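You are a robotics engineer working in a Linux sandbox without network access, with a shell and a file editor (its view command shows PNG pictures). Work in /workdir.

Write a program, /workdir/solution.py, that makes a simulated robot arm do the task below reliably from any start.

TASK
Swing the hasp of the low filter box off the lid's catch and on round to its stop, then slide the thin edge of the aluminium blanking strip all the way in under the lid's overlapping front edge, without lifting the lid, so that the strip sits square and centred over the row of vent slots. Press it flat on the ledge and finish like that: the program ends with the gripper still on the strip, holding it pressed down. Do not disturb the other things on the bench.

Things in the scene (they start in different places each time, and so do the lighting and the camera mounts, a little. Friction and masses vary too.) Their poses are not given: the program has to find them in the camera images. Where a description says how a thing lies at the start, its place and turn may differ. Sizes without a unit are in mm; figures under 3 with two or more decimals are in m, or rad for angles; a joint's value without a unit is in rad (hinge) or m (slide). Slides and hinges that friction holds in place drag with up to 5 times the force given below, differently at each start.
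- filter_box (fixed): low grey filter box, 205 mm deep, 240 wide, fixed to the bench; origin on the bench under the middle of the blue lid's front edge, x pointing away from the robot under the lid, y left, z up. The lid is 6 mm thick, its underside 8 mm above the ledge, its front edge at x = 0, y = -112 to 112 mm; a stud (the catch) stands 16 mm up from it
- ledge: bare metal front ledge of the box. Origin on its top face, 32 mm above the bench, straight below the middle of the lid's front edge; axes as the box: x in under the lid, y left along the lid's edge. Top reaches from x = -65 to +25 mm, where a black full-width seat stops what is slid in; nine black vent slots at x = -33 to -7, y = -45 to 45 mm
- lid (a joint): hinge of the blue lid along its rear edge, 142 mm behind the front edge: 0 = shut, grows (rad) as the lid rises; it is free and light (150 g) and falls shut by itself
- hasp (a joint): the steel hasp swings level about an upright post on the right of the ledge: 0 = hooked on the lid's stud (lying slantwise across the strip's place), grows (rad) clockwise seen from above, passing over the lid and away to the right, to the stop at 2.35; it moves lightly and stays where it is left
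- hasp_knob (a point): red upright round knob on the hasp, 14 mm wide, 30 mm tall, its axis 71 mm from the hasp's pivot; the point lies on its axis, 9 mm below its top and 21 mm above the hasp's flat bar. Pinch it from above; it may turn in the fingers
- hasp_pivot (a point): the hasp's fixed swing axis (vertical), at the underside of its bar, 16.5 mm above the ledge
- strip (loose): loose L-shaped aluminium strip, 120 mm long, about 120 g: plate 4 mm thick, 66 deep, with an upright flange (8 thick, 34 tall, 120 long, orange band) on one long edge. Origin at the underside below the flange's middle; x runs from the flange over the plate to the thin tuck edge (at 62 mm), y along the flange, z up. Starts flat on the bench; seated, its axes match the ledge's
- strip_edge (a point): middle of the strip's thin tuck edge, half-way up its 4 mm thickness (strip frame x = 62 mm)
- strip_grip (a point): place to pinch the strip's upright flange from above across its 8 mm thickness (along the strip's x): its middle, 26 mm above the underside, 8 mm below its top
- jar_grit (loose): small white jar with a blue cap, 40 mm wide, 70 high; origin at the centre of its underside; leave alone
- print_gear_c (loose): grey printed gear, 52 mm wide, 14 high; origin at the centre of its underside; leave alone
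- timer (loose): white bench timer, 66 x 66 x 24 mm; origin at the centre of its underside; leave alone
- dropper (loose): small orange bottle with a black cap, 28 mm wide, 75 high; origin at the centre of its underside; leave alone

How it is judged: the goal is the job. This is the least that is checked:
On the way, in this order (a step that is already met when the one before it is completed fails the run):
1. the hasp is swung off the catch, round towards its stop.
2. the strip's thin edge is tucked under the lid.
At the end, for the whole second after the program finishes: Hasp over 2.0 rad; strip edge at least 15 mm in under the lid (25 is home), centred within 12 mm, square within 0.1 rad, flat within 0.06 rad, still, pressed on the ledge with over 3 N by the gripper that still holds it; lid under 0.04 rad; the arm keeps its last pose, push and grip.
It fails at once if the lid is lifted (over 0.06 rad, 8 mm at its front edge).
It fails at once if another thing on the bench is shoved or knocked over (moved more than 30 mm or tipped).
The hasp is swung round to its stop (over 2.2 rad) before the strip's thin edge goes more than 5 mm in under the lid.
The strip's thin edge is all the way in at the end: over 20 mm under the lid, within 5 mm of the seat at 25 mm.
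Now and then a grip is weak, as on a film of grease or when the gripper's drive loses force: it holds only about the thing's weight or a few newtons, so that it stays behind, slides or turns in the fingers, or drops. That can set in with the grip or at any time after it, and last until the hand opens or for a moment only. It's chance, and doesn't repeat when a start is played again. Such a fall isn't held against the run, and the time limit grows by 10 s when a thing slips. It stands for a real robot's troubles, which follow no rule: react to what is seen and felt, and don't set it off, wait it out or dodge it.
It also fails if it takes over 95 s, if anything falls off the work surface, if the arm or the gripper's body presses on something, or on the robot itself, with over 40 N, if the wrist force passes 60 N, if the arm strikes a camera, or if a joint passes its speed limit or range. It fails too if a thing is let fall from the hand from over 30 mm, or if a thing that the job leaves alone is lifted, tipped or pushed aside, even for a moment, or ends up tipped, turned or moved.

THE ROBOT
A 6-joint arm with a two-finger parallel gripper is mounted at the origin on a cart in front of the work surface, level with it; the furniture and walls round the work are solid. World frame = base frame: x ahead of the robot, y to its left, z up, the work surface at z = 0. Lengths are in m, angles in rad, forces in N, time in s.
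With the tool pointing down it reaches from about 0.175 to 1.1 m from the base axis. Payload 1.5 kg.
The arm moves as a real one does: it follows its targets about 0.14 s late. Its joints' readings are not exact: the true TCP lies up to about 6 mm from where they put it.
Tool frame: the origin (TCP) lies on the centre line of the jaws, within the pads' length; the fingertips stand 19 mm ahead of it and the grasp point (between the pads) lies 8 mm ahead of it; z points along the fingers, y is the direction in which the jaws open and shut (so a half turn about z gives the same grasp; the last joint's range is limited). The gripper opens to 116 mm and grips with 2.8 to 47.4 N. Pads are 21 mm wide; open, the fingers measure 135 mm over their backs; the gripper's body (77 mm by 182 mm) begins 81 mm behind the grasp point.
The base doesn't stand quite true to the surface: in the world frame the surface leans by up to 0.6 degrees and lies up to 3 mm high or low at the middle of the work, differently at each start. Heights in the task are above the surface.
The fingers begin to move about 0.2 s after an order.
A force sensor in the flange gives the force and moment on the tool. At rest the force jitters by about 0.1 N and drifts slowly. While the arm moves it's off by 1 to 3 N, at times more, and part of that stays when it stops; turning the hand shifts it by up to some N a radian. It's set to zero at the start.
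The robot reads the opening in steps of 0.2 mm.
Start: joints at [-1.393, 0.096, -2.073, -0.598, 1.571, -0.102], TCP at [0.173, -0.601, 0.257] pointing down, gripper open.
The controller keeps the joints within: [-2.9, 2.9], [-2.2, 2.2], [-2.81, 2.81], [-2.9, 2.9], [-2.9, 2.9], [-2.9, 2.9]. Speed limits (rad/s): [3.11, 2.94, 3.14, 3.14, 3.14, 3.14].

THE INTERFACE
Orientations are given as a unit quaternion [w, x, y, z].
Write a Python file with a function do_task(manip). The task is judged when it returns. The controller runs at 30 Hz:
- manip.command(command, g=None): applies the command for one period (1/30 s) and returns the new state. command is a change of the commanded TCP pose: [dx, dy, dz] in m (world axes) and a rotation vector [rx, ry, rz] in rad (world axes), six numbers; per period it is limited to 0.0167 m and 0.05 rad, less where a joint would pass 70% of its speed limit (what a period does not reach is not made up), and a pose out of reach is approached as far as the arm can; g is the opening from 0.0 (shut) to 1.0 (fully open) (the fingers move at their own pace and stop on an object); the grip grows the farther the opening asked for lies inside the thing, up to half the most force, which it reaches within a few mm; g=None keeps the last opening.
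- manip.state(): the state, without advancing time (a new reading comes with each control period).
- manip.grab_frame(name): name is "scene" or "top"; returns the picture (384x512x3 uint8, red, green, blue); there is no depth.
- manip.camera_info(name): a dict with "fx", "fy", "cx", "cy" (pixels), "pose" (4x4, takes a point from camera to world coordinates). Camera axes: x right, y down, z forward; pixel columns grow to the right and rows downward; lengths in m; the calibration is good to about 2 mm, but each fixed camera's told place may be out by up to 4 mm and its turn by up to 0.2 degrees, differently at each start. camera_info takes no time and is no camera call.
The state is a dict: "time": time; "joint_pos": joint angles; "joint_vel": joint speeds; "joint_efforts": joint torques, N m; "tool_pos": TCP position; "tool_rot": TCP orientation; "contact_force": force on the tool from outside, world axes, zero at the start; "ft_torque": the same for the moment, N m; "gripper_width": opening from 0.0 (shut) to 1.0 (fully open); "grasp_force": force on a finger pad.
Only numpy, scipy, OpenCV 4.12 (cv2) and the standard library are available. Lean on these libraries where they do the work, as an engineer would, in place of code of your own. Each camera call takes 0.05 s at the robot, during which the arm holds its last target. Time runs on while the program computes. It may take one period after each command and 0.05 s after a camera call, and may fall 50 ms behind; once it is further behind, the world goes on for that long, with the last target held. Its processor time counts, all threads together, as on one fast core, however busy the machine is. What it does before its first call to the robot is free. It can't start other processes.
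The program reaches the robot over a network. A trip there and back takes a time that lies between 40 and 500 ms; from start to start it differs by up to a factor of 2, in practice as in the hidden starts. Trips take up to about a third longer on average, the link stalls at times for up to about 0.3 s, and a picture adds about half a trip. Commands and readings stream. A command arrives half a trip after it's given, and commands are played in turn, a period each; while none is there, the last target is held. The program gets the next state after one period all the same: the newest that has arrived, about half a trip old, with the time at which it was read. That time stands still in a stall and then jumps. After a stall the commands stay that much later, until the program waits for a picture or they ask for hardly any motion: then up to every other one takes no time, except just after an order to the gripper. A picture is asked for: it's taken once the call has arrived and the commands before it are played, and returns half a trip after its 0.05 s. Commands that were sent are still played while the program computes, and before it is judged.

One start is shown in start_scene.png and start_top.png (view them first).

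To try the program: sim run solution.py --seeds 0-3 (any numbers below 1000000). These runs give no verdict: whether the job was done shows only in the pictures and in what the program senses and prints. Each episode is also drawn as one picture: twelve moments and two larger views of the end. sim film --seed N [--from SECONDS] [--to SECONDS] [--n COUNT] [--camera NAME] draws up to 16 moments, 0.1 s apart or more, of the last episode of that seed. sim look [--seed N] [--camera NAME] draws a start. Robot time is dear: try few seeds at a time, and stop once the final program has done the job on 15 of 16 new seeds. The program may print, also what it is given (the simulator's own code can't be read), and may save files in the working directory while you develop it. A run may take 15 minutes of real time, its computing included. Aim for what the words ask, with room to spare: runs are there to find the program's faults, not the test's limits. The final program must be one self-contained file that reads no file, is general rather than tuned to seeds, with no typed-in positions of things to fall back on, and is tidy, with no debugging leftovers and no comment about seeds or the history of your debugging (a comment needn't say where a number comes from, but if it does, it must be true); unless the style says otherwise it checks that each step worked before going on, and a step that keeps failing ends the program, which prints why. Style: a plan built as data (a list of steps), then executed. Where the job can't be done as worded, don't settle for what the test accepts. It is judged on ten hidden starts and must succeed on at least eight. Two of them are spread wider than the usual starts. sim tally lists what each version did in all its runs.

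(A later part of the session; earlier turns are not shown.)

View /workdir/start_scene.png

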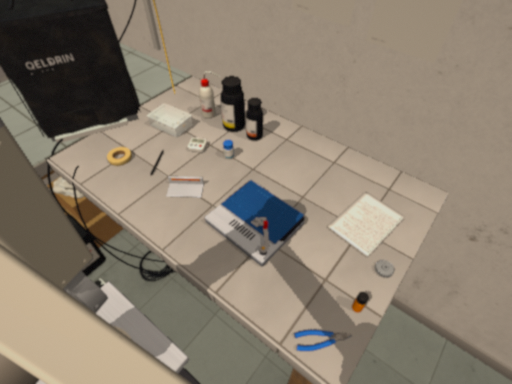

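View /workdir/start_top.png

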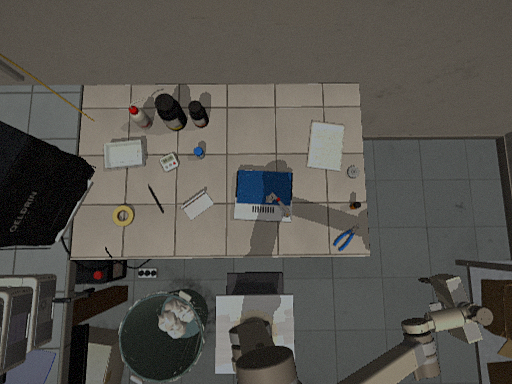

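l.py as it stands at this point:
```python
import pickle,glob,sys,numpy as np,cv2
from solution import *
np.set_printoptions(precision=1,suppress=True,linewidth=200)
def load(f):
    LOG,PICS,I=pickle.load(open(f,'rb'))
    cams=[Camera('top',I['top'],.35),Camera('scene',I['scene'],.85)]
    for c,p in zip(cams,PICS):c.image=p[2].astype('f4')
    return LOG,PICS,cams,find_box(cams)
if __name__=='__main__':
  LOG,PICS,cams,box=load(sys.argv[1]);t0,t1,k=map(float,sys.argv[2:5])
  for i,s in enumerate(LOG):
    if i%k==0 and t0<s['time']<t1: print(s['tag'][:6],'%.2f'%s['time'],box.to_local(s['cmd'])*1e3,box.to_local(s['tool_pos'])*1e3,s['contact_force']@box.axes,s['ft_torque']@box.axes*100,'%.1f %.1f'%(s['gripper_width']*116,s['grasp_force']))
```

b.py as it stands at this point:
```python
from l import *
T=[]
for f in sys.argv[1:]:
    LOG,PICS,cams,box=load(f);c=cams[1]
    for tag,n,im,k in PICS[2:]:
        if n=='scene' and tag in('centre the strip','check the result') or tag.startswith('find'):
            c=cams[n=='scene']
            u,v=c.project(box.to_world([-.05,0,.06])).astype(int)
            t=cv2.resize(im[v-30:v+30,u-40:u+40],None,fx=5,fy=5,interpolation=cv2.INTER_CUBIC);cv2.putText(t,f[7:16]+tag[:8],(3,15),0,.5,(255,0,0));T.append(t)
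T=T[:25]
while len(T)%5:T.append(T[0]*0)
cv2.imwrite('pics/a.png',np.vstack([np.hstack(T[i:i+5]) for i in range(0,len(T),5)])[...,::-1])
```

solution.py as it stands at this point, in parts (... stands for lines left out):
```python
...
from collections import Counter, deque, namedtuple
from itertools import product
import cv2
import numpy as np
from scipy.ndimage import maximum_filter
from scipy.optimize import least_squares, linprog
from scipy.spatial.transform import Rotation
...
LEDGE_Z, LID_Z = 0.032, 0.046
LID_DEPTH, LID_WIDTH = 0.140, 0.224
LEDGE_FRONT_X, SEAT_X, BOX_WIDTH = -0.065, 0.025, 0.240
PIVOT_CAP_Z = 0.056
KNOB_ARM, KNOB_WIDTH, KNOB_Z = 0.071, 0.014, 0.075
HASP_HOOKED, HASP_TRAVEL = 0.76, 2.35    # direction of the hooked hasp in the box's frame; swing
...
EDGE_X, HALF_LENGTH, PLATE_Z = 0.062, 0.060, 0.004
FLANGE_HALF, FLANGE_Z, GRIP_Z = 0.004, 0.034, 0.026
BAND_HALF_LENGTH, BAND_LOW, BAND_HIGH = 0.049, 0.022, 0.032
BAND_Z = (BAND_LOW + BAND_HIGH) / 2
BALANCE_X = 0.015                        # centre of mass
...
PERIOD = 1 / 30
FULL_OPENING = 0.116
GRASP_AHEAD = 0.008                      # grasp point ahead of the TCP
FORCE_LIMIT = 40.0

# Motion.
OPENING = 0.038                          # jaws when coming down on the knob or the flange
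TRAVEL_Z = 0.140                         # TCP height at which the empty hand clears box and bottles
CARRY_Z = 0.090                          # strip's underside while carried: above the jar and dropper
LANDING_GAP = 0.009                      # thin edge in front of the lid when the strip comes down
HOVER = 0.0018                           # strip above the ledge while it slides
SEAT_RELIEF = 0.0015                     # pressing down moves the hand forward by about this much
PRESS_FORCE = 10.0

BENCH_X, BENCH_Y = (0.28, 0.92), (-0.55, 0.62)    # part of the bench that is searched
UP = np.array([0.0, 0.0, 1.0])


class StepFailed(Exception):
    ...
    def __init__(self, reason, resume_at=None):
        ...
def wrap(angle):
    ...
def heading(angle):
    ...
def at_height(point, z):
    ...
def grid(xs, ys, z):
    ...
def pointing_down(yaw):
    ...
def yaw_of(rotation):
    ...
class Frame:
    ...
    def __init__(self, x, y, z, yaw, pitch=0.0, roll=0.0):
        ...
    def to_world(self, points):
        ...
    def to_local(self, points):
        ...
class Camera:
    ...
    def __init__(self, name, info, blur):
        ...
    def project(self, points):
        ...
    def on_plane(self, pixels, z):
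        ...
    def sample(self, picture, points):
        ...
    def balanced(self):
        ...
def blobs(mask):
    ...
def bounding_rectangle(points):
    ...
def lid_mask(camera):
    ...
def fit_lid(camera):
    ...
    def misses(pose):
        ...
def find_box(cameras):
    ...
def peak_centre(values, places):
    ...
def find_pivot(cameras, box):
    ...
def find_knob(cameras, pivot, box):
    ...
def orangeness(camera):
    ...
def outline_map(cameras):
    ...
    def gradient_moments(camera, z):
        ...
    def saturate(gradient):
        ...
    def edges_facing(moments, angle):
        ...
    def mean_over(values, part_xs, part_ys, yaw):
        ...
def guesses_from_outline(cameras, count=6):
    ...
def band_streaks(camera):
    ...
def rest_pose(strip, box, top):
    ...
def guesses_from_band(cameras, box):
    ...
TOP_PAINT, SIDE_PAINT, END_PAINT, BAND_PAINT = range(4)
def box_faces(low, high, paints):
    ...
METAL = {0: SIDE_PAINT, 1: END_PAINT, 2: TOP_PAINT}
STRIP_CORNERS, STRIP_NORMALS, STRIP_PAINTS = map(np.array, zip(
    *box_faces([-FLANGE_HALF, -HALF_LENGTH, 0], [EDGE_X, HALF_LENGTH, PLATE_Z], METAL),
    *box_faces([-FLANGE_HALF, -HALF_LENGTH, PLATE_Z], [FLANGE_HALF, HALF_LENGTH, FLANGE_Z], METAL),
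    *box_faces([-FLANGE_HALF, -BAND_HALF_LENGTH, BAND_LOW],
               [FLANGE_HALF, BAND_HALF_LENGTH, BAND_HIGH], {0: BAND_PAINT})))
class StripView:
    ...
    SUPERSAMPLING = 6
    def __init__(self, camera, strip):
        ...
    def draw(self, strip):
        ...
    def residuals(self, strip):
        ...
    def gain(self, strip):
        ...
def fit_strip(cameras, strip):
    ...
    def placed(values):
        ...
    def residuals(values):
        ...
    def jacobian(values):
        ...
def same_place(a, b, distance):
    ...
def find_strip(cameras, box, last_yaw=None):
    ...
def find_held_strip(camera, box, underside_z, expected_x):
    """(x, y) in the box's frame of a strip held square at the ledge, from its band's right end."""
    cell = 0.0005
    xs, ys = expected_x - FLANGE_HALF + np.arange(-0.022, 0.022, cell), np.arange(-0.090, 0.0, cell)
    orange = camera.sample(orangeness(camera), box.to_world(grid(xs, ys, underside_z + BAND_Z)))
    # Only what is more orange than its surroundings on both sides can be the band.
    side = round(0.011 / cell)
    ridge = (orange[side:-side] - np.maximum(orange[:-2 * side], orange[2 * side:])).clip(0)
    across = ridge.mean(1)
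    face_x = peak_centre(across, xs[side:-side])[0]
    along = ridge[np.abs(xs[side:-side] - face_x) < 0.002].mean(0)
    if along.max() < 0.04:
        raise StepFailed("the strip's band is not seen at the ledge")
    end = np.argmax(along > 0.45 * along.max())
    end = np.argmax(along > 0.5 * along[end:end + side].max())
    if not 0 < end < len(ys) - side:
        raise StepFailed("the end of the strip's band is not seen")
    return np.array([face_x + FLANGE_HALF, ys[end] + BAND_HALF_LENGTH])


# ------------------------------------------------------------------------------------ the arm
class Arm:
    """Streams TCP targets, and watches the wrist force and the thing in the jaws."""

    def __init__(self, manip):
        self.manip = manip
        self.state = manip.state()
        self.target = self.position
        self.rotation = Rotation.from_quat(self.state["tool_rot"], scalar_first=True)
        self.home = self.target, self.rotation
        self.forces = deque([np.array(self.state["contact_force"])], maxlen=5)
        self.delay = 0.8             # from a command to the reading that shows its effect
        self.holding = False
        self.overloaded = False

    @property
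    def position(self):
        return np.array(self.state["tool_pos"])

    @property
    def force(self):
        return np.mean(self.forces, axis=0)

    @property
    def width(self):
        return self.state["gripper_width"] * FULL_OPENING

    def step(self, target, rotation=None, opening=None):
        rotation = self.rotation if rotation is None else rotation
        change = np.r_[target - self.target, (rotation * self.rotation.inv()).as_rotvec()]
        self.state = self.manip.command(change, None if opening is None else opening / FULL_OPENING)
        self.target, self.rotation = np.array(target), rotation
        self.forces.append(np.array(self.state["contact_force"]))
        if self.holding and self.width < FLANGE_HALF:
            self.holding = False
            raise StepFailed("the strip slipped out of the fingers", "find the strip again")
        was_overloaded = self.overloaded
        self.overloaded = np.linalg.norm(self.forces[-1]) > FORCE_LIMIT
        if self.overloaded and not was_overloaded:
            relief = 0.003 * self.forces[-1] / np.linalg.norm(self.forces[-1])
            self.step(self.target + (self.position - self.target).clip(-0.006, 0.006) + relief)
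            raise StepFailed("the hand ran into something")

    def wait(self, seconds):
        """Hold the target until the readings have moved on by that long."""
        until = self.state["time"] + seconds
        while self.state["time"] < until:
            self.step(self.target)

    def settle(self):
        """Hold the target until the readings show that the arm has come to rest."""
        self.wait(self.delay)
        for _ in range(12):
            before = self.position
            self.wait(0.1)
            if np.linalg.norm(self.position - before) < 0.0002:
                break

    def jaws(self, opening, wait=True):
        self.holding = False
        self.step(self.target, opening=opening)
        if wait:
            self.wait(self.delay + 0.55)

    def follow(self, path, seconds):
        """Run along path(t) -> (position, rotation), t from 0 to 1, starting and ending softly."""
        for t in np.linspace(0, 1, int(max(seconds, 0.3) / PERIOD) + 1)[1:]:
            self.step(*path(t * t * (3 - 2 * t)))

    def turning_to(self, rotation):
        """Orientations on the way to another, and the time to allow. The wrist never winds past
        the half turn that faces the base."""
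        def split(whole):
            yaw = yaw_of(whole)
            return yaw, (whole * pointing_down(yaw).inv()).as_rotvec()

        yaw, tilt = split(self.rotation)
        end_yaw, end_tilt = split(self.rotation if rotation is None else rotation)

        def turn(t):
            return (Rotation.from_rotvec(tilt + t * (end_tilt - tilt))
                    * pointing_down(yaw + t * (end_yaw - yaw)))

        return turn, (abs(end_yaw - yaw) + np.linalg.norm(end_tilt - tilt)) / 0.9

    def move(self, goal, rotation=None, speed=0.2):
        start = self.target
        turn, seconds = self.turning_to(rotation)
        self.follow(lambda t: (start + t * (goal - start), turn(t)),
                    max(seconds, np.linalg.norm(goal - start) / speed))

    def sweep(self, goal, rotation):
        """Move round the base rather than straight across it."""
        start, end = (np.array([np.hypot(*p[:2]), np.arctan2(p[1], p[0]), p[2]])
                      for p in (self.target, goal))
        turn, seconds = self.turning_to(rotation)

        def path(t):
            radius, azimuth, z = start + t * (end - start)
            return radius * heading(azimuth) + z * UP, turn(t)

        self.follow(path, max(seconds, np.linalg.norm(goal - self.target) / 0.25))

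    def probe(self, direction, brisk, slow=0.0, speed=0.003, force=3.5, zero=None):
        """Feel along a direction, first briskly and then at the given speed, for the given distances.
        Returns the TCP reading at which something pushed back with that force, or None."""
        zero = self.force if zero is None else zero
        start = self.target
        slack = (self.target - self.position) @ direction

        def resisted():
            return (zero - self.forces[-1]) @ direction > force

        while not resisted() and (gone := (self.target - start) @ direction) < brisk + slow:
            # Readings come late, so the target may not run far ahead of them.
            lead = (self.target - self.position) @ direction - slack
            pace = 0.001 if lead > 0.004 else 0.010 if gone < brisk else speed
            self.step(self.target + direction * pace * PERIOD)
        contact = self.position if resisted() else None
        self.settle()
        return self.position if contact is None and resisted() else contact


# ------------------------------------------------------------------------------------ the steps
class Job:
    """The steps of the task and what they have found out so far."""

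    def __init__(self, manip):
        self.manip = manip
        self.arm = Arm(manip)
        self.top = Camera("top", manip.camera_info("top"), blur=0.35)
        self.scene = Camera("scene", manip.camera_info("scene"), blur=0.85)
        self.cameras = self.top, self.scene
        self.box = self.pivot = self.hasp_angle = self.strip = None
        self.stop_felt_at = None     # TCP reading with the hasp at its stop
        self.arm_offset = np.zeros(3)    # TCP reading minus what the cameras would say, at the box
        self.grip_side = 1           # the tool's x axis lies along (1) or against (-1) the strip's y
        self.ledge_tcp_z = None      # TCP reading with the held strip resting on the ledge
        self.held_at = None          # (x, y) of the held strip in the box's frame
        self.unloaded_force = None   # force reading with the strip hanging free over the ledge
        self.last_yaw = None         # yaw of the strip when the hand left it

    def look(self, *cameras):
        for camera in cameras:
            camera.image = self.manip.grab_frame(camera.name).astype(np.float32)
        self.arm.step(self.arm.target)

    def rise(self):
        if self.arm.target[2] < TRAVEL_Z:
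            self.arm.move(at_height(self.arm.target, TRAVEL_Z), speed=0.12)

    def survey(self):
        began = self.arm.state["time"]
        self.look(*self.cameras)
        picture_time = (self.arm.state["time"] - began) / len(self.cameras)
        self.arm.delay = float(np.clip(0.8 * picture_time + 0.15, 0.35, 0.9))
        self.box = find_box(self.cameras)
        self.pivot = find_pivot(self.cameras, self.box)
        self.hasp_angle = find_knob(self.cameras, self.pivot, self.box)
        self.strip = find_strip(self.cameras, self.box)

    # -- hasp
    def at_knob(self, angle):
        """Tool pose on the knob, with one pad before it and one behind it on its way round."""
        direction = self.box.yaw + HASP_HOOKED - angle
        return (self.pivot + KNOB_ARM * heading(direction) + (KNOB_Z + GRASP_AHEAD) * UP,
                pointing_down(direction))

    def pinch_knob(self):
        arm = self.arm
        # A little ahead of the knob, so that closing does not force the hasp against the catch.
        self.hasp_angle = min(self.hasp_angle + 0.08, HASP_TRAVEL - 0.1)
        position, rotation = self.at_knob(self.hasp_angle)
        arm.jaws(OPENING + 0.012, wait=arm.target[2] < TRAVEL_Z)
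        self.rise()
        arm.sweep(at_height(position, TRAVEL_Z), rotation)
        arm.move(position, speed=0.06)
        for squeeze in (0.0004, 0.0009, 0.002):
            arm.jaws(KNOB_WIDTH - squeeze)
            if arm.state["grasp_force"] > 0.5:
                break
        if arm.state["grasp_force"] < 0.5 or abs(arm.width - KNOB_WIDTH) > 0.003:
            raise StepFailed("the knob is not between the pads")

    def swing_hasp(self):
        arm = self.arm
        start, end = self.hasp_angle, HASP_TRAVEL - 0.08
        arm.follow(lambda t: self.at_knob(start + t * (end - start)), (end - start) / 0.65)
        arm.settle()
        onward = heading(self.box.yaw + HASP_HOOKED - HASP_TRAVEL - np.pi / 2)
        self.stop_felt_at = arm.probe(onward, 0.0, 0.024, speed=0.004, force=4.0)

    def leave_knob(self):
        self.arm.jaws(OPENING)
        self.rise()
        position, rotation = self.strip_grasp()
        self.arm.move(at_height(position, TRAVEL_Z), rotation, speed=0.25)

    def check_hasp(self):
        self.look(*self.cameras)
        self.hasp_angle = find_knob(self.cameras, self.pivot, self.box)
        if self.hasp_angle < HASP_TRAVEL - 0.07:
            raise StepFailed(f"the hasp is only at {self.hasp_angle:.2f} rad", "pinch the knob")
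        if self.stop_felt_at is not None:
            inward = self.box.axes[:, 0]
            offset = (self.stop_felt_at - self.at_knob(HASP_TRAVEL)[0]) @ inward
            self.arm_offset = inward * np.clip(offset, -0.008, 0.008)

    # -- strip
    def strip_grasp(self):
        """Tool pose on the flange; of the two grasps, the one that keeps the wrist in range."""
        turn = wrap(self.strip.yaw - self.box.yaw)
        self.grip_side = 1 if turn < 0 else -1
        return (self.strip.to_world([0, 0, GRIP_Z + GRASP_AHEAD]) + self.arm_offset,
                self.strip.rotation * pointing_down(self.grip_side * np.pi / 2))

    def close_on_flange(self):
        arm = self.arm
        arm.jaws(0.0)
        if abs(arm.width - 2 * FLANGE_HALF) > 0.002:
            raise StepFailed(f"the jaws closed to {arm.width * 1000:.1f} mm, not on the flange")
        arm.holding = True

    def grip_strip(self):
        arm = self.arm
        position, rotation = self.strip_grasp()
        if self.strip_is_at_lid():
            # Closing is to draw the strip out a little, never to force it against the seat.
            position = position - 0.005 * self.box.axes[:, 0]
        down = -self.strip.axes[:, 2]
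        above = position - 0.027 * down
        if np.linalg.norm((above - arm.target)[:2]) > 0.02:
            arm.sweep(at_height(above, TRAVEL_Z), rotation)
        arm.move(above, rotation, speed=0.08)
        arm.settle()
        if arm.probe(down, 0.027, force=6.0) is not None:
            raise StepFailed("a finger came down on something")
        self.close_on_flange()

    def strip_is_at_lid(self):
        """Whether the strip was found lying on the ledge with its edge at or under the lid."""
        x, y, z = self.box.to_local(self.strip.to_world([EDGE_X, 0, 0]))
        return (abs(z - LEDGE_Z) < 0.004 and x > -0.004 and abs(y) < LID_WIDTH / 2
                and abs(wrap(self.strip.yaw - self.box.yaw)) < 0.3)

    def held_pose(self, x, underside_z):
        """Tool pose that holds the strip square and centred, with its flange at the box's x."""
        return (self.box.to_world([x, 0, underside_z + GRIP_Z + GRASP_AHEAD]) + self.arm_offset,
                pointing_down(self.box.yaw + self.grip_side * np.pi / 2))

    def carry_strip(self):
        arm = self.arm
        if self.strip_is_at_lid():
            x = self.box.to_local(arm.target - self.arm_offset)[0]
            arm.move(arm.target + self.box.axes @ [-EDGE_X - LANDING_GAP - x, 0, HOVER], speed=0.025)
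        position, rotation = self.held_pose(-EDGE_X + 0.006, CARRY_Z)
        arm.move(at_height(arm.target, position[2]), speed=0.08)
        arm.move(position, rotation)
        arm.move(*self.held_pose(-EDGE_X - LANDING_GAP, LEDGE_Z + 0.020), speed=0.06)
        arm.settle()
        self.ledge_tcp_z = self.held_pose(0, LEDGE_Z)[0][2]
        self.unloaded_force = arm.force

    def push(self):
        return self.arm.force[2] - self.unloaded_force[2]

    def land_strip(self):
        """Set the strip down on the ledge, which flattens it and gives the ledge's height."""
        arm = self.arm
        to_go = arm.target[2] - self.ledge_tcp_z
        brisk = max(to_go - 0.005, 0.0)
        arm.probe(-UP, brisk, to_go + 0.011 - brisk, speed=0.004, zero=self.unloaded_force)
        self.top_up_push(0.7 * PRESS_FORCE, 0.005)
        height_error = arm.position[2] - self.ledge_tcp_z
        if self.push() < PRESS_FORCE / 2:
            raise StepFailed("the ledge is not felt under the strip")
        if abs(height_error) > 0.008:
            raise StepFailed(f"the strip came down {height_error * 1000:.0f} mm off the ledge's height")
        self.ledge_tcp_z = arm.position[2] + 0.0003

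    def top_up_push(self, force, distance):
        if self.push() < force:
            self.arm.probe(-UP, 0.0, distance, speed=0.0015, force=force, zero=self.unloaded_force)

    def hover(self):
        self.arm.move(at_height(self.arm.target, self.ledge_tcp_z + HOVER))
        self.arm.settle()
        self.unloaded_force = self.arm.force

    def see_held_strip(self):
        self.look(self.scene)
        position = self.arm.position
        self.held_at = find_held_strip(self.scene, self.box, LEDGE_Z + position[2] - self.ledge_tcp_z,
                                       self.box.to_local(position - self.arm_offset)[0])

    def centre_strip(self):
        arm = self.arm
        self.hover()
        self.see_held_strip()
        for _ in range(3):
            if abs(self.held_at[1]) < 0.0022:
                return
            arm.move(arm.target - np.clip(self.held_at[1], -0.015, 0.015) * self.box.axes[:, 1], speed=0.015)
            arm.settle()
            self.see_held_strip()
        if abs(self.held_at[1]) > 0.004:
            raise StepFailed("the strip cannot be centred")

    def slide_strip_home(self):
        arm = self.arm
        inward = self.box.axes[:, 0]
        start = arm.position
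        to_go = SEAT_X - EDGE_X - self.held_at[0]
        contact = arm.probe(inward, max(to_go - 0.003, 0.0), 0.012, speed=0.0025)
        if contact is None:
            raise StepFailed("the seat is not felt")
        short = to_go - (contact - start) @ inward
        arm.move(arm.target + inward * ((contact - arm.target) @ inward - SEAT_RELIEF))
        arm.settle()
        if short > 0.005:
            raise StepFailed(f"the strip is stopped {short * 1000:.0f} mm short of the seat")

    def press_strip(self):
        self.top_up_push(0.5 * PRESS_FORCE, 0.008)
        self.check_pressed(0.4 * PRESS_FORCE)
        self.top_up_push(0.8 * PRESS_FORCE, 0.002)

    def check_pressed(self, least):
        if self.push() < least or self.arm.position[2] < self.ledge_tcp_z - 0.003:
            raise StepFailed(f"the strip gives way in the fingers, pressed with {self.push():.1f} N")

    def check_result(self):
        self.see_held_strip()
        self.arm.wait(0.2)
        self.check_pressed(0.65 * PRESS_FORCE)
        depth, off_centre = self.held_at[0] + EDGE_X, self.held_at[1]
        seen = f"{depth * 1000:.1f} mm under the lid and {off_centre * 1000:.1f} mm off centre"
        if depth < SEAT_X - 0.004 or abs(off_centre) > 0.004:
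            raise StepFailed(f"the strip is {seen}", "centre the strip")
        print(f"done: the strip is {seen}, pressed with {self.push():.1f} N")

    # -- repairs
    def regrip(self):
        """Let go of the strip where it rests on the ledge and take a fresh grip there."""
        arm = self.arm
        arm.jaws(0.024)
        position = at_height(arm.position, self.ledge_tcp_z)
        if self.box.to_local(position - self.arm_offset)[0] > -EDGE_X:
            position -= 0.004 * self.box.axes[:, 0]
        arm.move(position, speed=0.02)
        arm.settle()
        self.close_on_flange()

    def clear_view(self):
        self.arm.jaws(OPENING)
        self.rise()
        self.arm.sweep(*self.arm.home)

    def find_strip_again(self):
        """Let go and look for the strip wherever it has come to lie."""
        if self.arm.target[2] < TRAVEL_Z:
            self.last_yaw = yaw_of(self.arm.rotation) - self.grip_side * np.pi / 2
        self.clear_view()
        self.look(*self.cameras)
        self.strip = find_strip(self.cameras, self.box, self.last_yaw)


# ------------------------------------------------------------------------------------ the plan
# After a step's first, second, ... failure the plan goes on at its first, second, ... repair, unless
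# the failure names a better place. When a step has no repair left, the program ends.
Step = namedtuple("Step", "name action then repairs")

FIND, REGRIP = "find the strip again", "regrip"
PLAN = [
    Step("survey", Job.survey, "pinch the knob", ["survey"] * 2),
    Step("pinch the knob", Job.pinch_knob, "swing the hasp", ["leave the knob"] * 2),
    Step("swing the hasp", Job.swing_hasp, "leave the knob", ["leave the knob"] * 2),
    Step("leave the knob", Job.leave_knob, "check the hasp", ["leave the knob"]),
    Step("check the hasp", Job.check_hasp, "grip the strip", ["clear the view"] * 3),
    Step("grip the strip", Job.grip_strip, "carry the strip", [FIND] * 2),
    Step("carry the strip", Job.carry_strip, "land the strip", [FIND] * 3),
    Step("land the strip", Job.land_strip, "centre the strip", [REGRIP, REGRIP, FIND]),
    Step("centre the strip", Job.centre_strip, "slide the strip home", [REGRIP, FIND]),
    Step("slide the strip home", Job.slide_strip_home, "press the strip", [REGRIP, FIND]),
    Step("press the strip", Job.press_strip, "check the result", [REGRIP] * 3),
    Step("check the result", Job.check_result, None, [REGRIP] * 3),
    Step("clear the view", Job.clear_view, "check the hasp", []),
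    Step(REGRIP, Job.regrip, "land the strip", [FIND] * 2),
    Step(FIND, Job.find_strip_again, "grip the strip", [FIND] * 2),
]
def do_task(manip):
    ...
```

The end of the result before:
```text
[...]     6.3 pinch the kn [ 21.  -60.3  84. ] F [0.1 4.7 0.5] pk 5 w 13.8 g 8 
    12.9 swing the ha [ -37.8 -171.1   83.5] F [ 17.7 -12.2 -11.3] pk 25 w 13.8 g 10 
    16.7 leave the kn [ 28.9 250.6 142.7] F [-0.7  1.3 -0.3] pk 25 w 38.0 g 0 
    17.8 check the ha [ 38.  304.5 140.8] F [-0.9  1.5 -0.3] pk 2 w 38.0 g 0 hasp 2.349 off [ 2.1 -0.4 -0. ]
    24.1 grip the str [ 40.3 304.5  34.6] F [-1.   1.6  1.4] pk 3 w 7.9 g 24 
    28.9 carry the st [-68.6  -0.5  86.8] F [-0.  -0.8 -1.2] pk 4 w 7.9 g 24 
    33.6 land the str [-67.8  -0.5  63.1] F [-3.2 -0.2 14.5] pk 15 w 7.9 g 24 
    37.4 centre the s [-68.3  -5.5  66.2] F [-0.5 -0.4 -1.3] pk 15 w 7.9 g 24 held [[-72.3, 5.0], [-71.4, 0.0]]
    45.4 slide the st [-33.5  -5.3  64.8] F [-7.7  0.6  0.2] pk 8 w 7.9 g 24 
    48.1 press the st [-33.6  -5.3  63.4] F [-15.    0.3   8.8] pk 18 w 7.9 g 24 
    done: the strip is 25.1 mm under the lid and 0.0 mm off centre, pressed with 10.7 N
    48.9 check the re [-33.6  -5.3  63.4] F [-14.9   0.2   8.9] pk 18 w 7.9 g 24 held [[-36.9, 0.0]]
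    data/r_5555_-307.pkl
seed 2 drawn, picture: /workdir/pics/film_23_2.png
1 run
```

```bash
cd /workdir; cat > e3.py <<'E'
exec(open('ed.py').read())
rep('''        arm.move(arm.target + inward * ((contact - arm.target) @ inward - SEAT_RELIEF))
        arm.settle()
''','''        # The joints stick under load: draw well back, then come up to just short of the seat, so that
        # the push to come rests on the ledge and not on the seat.
        for relief in (0.0045, SEAT_RELIEF):
            arm.move(arm.target + inward * ((contact - arm.target) @ inward - relief))
            arm.wait(0.3)
        arm.settle()
''')
rep("SEAT_RELIEF = 0.0015 ","SEAT_RELIEF = 0.0012 ")
open('solution.py','w').write(s)
E
python3 e3.py
cat > hookA.py <<'E'
_S={}
def HOOK(cur,g):
    a=cur['j'].arm;t=a.state['time']-cur['t0'];n=cur['n']
    if n=='carry the strip' and 'a' not in _S: _S['a']=1;return .009/.116
    if n=='carry the strip' and _S['a']==1 and t>1.: _S['a']=2;return 0.
    if n=='press the strip' and 'b' not in _S: _S['b']=1;return .0081/.116
    return g
E
cat > hookB.py <<'E'
_S={}
def HOOK(cur,g):
    a=cur['j'].arm;t=a.state['time']-cur['t0'];n=cur['n']
    if n=='land the strip' and 'a' not in _S and t>.6: _S['a']=1;return .0085/.116
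    if n=='press the strip' and 'b' not in _S: _S['b']=1;raise StepFailed('forced',FIND)
    return g
E
cat solution.py devtail.py hookA.py > devA.py; cat solution.py devtail.py hookB.py > devB.py; sim run devA.py --seeds 12; sim run devB.py --seeds 11
```

```text
seed 12: ran (94.07 s, 1.24 s of it while the program computed)
  peaks (forces smoothed over 0.04 s; joint_speed as a share of its limit): {'wrist_N': 36.45, 'joint_speed': 0.37}
  printed:
    0.8 survey       [-283.6 -699.2  256.7] F [-0.   0.   0.1] pk 0 w 115.9 g 0 box [543.5  56.8   0. ] -0.13 strip [451.5 205.2   0. ] 1.95 hasp 0.049 delay 0.49
    6.4 pinch the kn [ 18.7 -57.1  84. ] F [2.1 1.8 0.4] pk 3 w 13.8 g 10 
    13.0 swing the ha [ -39.3 -169.5   83.3] F [ 17.5  -6.4 -11.1] pk 22 w 13.8 g 10 
    16.8 leave the kn [-103.9  102.8  141.6] F [ 0.8 -1.4  0.2] pk 22 w 38.0 g 0 
    17.8 check the ha [-110.2  134.9  140.8] F [ 0.8 -1.3  0.1] pk 2 w 38.0 g 0 hasp 2.362 off [ 1.3 -0.2 -0. ]
    23.9 grip the str [-108.8  134.9   34.7] F [ 1.2 -0.9  0.8] pk 2 w 7.9 g 24 
    25.5 carry the st [-108.7  134.9  124.6] F [ 1.2 -1.1 -0.2] pk 3 w 3.8 g 0 
    25.5 s: 'carry the strip' failed: the strip slipped out of the fingers
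    31.2 find the str [-283.1 -699.4  257.5] F [-0.6  0.6 -0.2] pk 2 w 38.0 g 0 [-109.1  135.7    0. ] [112.2   0.    0. ]
    41.5 grip the str [-107.7  135.4   34.6] F [ 1.  -1.   0.4] pk 3 w 7.9 g 24 
    46.6 carry the st [-69.3  -0.4  86.9] F [-0.4  0.6 -0.5] pk 3 w 7.9 g 24 
    50.2 land the str [-68.7  -0.3  67.4] F [-2.8  0.6 11.4] pk 12 w 7.9 g 24 
    52.1 centre the s [-69.8  -0.4  70.2] F [-0.3  0.7 -0.8] pk 12 w 7.9 g 24 held [[-74.8, -0.5]]
    59.6 slide the st [-35.1  -0.6  70.5] F [-0.5  0.5 -0.7] pk 11 w 7.9 g 24 
    61.4 press the st [-34.8  -0.6  69. ] F [-2.5  0.6  7.4] pk 8 w 8.2 g 3 
    62.1 check the re [-34.8  -0.6  69. ] F [-2.2  0.6  7.4] pk 8 w 8.2 g 3 held [[-41.0, -4.5]]
    62.1 s: 'check the result' failed: the strip is 21.0 mm under the lid and -4.5 mm off centre
    64.9 centre the s [-35.3   3.4  70.3] F [-0.4 -0.1  0.8] pk 8 w 8.0 g 0 held [[-41.0, -4.0], [-41.6, 0.0]]
    68.0 slide the st [-35.4   4.2  70.6] F [-1.5  0.6  4.3] pk 9 w 8.2 g 2 
    74.0 press the st [-35.3   4.2  62.5] F [-1.5  0.7 11. ] pk 11 w 8.2 g 5 
    74.0 s: 'press the strip' failed: the strip gives way in the fingers, pressed with 3.6 N
    77.3 regrip       [-38.3   3.3  68.9] F [-0.3  0.7  3. ] pk 11 w 7.9 g 24 
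    80.1 land the str [-38.    3.8  65.6] F [-5.2  0.7 19.7] pk 21 w 7.9 g 24 
    83.8 centre the s [-38.5   0.9  68.5] F [-0.7  0.8 -1. ] pk 21 w 7.9 g 24 held [[-44.4, 3.0], [-43.9, -1.5]]
    87.8 slide the st [-35.2   0.5  68.7] F [-0.6  0.4 -1.1] pk 8 w 7.9 g 24 
    91.8 press the st [-34.6   1.1  65.6] F [-21.1   0.3  30.4] pk 37 w 8.0 g 24 
    done: the strip is 22.0 mm under the lid and -1.0 mm off centre, pressed with 31.3 N
    92.5 check the re [-34.6   1.1  65.6] F [-21.2   0.3  30.2] pk 37 w 8.0 g 24 held [[-40.0, -1.0]]
    data/r_5435_567.pkl
seed 12 drawn, picture: /workdir/pics/film_24_12.png
1 run
seed 11: stopped at 73.37 s: the force at the wrist passed 60 N (73.37 s, 1.37 s of it while the program computed)
  peaks (forces smoothed over 0.04 s; joint_speed as a share of its limit): {'wrist_N': 64.39, 'joint_speed': 0.48}
  printed:
    0.7 survey       [-234.8 -700.4  256.7] F [ 0.1  0.1 -0.1] pk 0 w 115.9 g 0 box [533.3  44.3   0. ] -0.19 strip [419.5 209.4   0. ] 5.60 hasp 0.026 delay 0.44
    6.2 pinch the kn [ 18.7 -55.7  84. ] F [2.6 3.1 0.6] pk 4 w 13.8 g 9 
    10.9 swing the ha [ -32.9 -163.3   81.5] F [ 28.5   9.8 -25. ] pk 41 w 13.8 g 14 
    10.9 s: 'swing the hasp' failed: the hand ran into something
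    15.3 leave the kn [-138.2  124.8  141.3] F [ 1.5  1.9 -0.1] pk 42 w 38.0 g 0 
    16.1 check the ha [-142.8  140.1  140.4] F [1.6 1.9 0. ] pk 3 w 38.0 g 0 hasp 2.359 off [0. 0. 0.]
    22.0 grip the str [-142.1  140.5   34.6] F [1.5 2.2 1.6] pk 4 w 7.9 g 24 
    25.3 carry the st [-70.5  -0.4  87. ] F [ 1.5  2.5 -0.9] pk 5 w 7.9 g 24 
    27.6 land the str [-69.8  -0.2  72.6] F [-7.4  3.7 21.2] pk 23 w 8.7 g 11 
    34.2 centre the s [-70.9 -27.5  75.6] F [ 1.4  3.1 -0.1] pk 23 w 8.5 g 0 held [[-81.2, 15.5], [-80.6, 7.5], [-80.5, 4.5], [-80.7, 3.0]]
    42.4 slide the st [-28.2 -27.6  76.4] F [1.1 2.7 0.3] pk 19 w 8.5 g 0 
    42.4 press the st [-28.2 -27.6  76.4] F [1.1 2.7 0.3] pk 0 w 8.5 g 0 
    42.4 s: 'press the strip' failed: forced
    47.8 find the str [-234.1 -700.6  257.5] F [-0.4 -0.1 -0.6] pk 4 w 38.0 g 0 [-40.8  -2.6  32. ] [170.1   0.    0. ]
    57.2 grip the str [-41.   -3.   66.5] F [-1.   0.3  2.1] pk 4 w 7.9 g 24 
    62.7 carry the st [-70.8  -0.4  86.8] F [ 1.1  3.  -0.8] pk 4 w 7.9 g 24 
    72.8 land the str [-70.8  -0.4  50.8] F [ 1.2  2.6 -0.3] pk 4 w 7.9 g 24 
    72.8 s: 'land the strip' failed: the ledge is not felt under the strip
    73.2 regrip       [-70.8  -0.4  50.8] F [ 1.1  2.7 -0.2] pk 3 w 8.9 g 0 
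    data/r_5333_443.pkl
seed 11 drawn, picture: /workdir/pics/film_25_11.png
1 run
```

```bash
cd /workdir; python3 l.py data/r_5435_567.pkl 85 92.5 6; python3 l.py data/r_5333_443.pkl 71.5 74 3; python3 b.py data/r_5435_567.pkl data/r_5333_443.pkl
```

View /workdir/pics/a.png

View /workdir/pics/film_25_11.png

```text
slide  85.09 [-32.9   1.3  67.7] [-34.4   0.7  68.3] [-3.7  0.3  0.1] [-1.5 60.6  3.4] 7.9 23.7
slide  85.29 [-32.8   1.3  67.7] [-34.3   0.8  67.9] [-6.4  0.4  0.7] [ -2.9 111.7   3.7] 7.9 23.7
slide  85.49 [-32.8   1.3  67.7] [-34.3   0.8  67.6] [-7.3  0.4  1. ] [ -3.1 136.8   1.4] 7.9 23.7
slide  85.69 [-32.8   1.3  67.7] [-34.3   0.8  67.5] [-7.5  0.5  1.2] [ -2.9 142.4   2.8] 7.9 23.7
slide  85.89 [-35.3   1.3  67.7] [-34.3   0.8  67.5] [-7.6  0.6  1.3] [ -3.5 143.4   2.6] 7.9 23.7
slide  86.09 [-38.9   1.3  67.7] [-34.3   0.8  67.5] [-7.6  0.4  1.3] [ -2.2 141.8   1.1] 7.9 23.7
slide  86.29 [-38.9   1.3  67.7] [-34.3   0.8  67.5] [-7.7 -0.   1.3] [ -3.2 144.    1.6] 7.9 23.7
slide  86.49 [-37.5   1.3  67.7] [-34.8   0.7  67.5] [-0.2  0.3 -0.8] [-1.7 -2.2  0.3] 7.9 23.7
slide  86.69 [-35.6   1.3  67.7] [-37.5   0.3  68.1] [-0.3  0.7 -1.1] [-1.2 -0.5  1. ] 7.9 23.7
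slide  86.89 [-35.6   1.3  67.7] [-37.9   0.2  68.3] [-0.5  0.5 -1.1] [-2.  -0.9  0.5] 7.9 23.7
slide  87.09 [-35.6   1.3  67.7] [-37.9   0.2  68.3] [-0.6  0.3 -1.1] [-3.1 -1.9  1.2] 7.9 23.7
slide  87.29 [-35.6   1.3  67.7] [-36.8   0.4  68.9] [-0.8  0.3 -0.8] [-0.3 -1.7  0.8] 7.9 23.7
slide  87.49 [-35.6   1.3  67.7] [-35.1   0.6  69.6] [-0.8  0.5 -0.9] [-3.  -2.7  0.7] 7.9 23.7
slide  87.69 [-35.6   1.3  67.7] [-35.2   0.5  68.8] [-0.6  0.1 -1.2] [-1.8 -1.6  1. ] 7.9 23.7
press  87.89 [-35.6   1.3  67.5] [-35.1   0.6  68.7] [-0.6  0.5 -0.8] [-0.4 -1.9  0.5] 7.9 23.7
press  88.09 [-35.6   1.3  67.2] [-35.1   0.6  68.7] [-0.6  0.4 -1. ] [-1.4 -2.4  0.3] 7.9 23.7
press  88.29 [-35.6   1.3  66.9] [-35.2   0.5  68.4] [-0.5  0.4 -0.8] [-1.3 -1.   0.4] 7.9 23.7
press  88.49 [-35.6   1.3  66.6] [-35.4   0.5  68. ] [-0.7  0.4 -0.9] [-0.9 -2.7  0.3] 7.9 23.7
press  88.69 [-35.6   1.3  66.3] [-35.6   0.5  67.5] [-0.4  0.4 -0.8] [-1.9 -1.4  1.4] 7.9 23.7
press  88.89 [-35.6   1.3  66. ] [-35.8   0.5  67.1] [-0.8  0.6 -1. ] [-0.8 -2.3 -0.7] 7.9 23.7
press  89.09 [-35.6   1.3  65.7] [-35.9   0.5  66.7] [-0.7  0.5  0.3] [-1.3 -1.6  1.3] 7.9 23.7
press  89.29 [-35.6   1.3  65.4] [-35.7   0.5  66.6] [-0.8  0.5  0.5] [-3.1 -1.8  0.7] 7.9 23.7
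press  89.49 [-35.6   1.3  65.1] [-35.5   0.7  66.5] [-0.6 -0.2  0.6] [-8.9 -9.8 -1.7] 7.9 23.7
press  89.69 [-35.6   1.3  64.8] [-35.4   1.   66.3] [-1.2  0.2  2.2] [-6.3 -5.9 -0.7] 7.9 23.7
press  89.89 [-35.6   1.3  64.5] [-35.2   1.   66.2] [-1.8  0.1  3.7] [-4.7 -6.9 -0.4] 7.9 23.7
press  90.09 [-35.6   1.3  64.4] [-35.2   1.   65.9] [-2.1  0.1  5. ] [-3.9 -6.8 -0.5] 7.9 23.8
press  90.29 [-35.6   1.3  64.4] [-35.1   1.   65.7] [-1.9  0.3  6.3] [-4.8 -7.8  0.9] 7.9 23.8
press  90.49 [-35.6   1.3  64.4] [-34.6   1.1  65.8] [-3.3  0.4  5.8] [-12.9  21.2   1.2] 7.9 23.8
press  90.69 [-35.6   1.3  64.2] [-34.7   1.1  65.8] [-3.1  0.3  6. ] [-12.4  19.3   2.1] 7.9 23.8
press  90.89 [-35.6   1.3  63.9] [-34.6   1.1  65.8] [-3.1  0.2  6.1] [-11.8  18.6   0.8] 7.9 23.8
press  91.09 [-35.6   1.3  63.6] [-34.7   1.1  65.8] [-3.4  0.4  6.1] [-11.4  18.2   0.8] 7.9 23.8
press  91.29 [-35.6   1.3  63.5] [-34.6   1.1  65.6] [-11.9  -1.2  18.4] [-37.6 205.5   2.4] 8.0 23.8
press  91.49 [-35.6   1.3  63.5] [-34.6   1.1  65.6] [-15.7  -1.6  22.7] [-49.  281.6   2.3] 8.0 23.8
press  91.69 [-35.6   1.3  63.5] [-34.6   1.1  65.6] [-21.   -2.4  30.5] [-66.4 399.4   2. ] 8.0 23.7
check  92.38 [-35.6   1.3  63.5] [-34.6   1.1  65.6] [-20.9  -2.2  30.2] [-65.5 399.4   2.3] 8.0 23.7
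land t 71.56 [-71.   -0.   50.9] [-70.7  -0.4  52.3] [ 0.6  2.6 -0.3] [ 3.3 -0.4 -1.8] 7.9 23.6
land t 71.66 [-71.   -0.   50.7] [-70.7  -0.4  52.2] [ 0.6  2.8 -0.3] [ 3.4 -0.5 -0.8] 7.9 23.6
land t 71.76 [-71.   -0.   50.6] [-70.7  -0.4  52. ] [ 0.7  2.7 -0.5] [ 3.6 -2.1 -1. ] 7.9 23.6
land t 71.86 [-71.   -0.   50.4] [-70.7  -0.4  51.9] [ 0.6  2.9 -0.2] [ 4.  -1.3 -0.6] 7.9 23.6
land t 71.96 [-71.   -0.   50.3] [-70.7  -0.4  51.7] [ 0.7  2.7 -0.4] [ 3.6 -1.9 -2.1] 7.9 23.6
land t 72.06 [-71.   -0.   50.1] [-70.7  -0.4  51.5] [ 0.8  2.6 -0.5] [ 2.9 -1.2 -1.4] 7.9 23.6
land t 72.16 [-71.  -0.  50.] [-70.7  -0.4  51.4] [ 0.7  2.9 -0.3] [ 3.8 -1.3 -1.6] 7.9 23.6
land t 72.26 [-71.   -0.   49.9] [-70.7  -0.4  51.2] [ 0.9  2.7 -0. ] [ 3.1 -1.3 -1.8] 7.9 23.6
land t 72.36 [-71.   -0.   49.9] [-70.8  -0.4  51.1] [ 0.7  2.8 -0.5] [ 5.3 -1.3 -1.8] 7.9 23.6
land t 72.46 [-71.   -0.   49.9] [-70.8  -0.4  50.9] [ 0.6  2.9 -0.4] [ 4.4 -0.7 -0.2] 7.9 23.6
land t 72.56 [-71.   -0.   49.9] [-70.8  -0.4  50.8] [ 0.5  2.8 -0.3] [ 4.4 -1.1 -2.4] 7.9 23.6
land t 72.66 [-71.   -0.   49.9] [-70.8  -0.4  50.7] [ 0.6  2.7 -0.2] [ 3.1 -1.1 -1.3] 7.9 23.6
land t 72.76 [-71.   -0.   49.9] [-70.8  -0.4  50.8] [ 0.7  2.6 -0.5] [ 3.4 -1.7 -2.3] 7.9 23.6
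regrip 72.86 [-71.   -0.   49.9] [-70.8  -0.4  50.8] [ 0.9  2.7 -0.4] [ 4.3 -1.1 -1.8] 7.9 23.6
regrip 72.96 [-71.   -0.   49.9] [-70.8  -0.4  50.8] [ 0.5  2.8 -0.2] [ 2.6 -1.6 -1.9] 7.9 23.6
regrip 73.06 [-71.   -0.   49.9] [-70.8  -0.4  50.8] [ 0.5  2.8 -0.3] [ 4.3  0.7 -1.1] 7.9 23.6
regrip 73.16 [-71.   -0.   49.9] [-70.8  -0.4  50.8] [ 0.6  2.8 -0.4] [ 4.8  0.6 -0.7] 7.9 23.6
```

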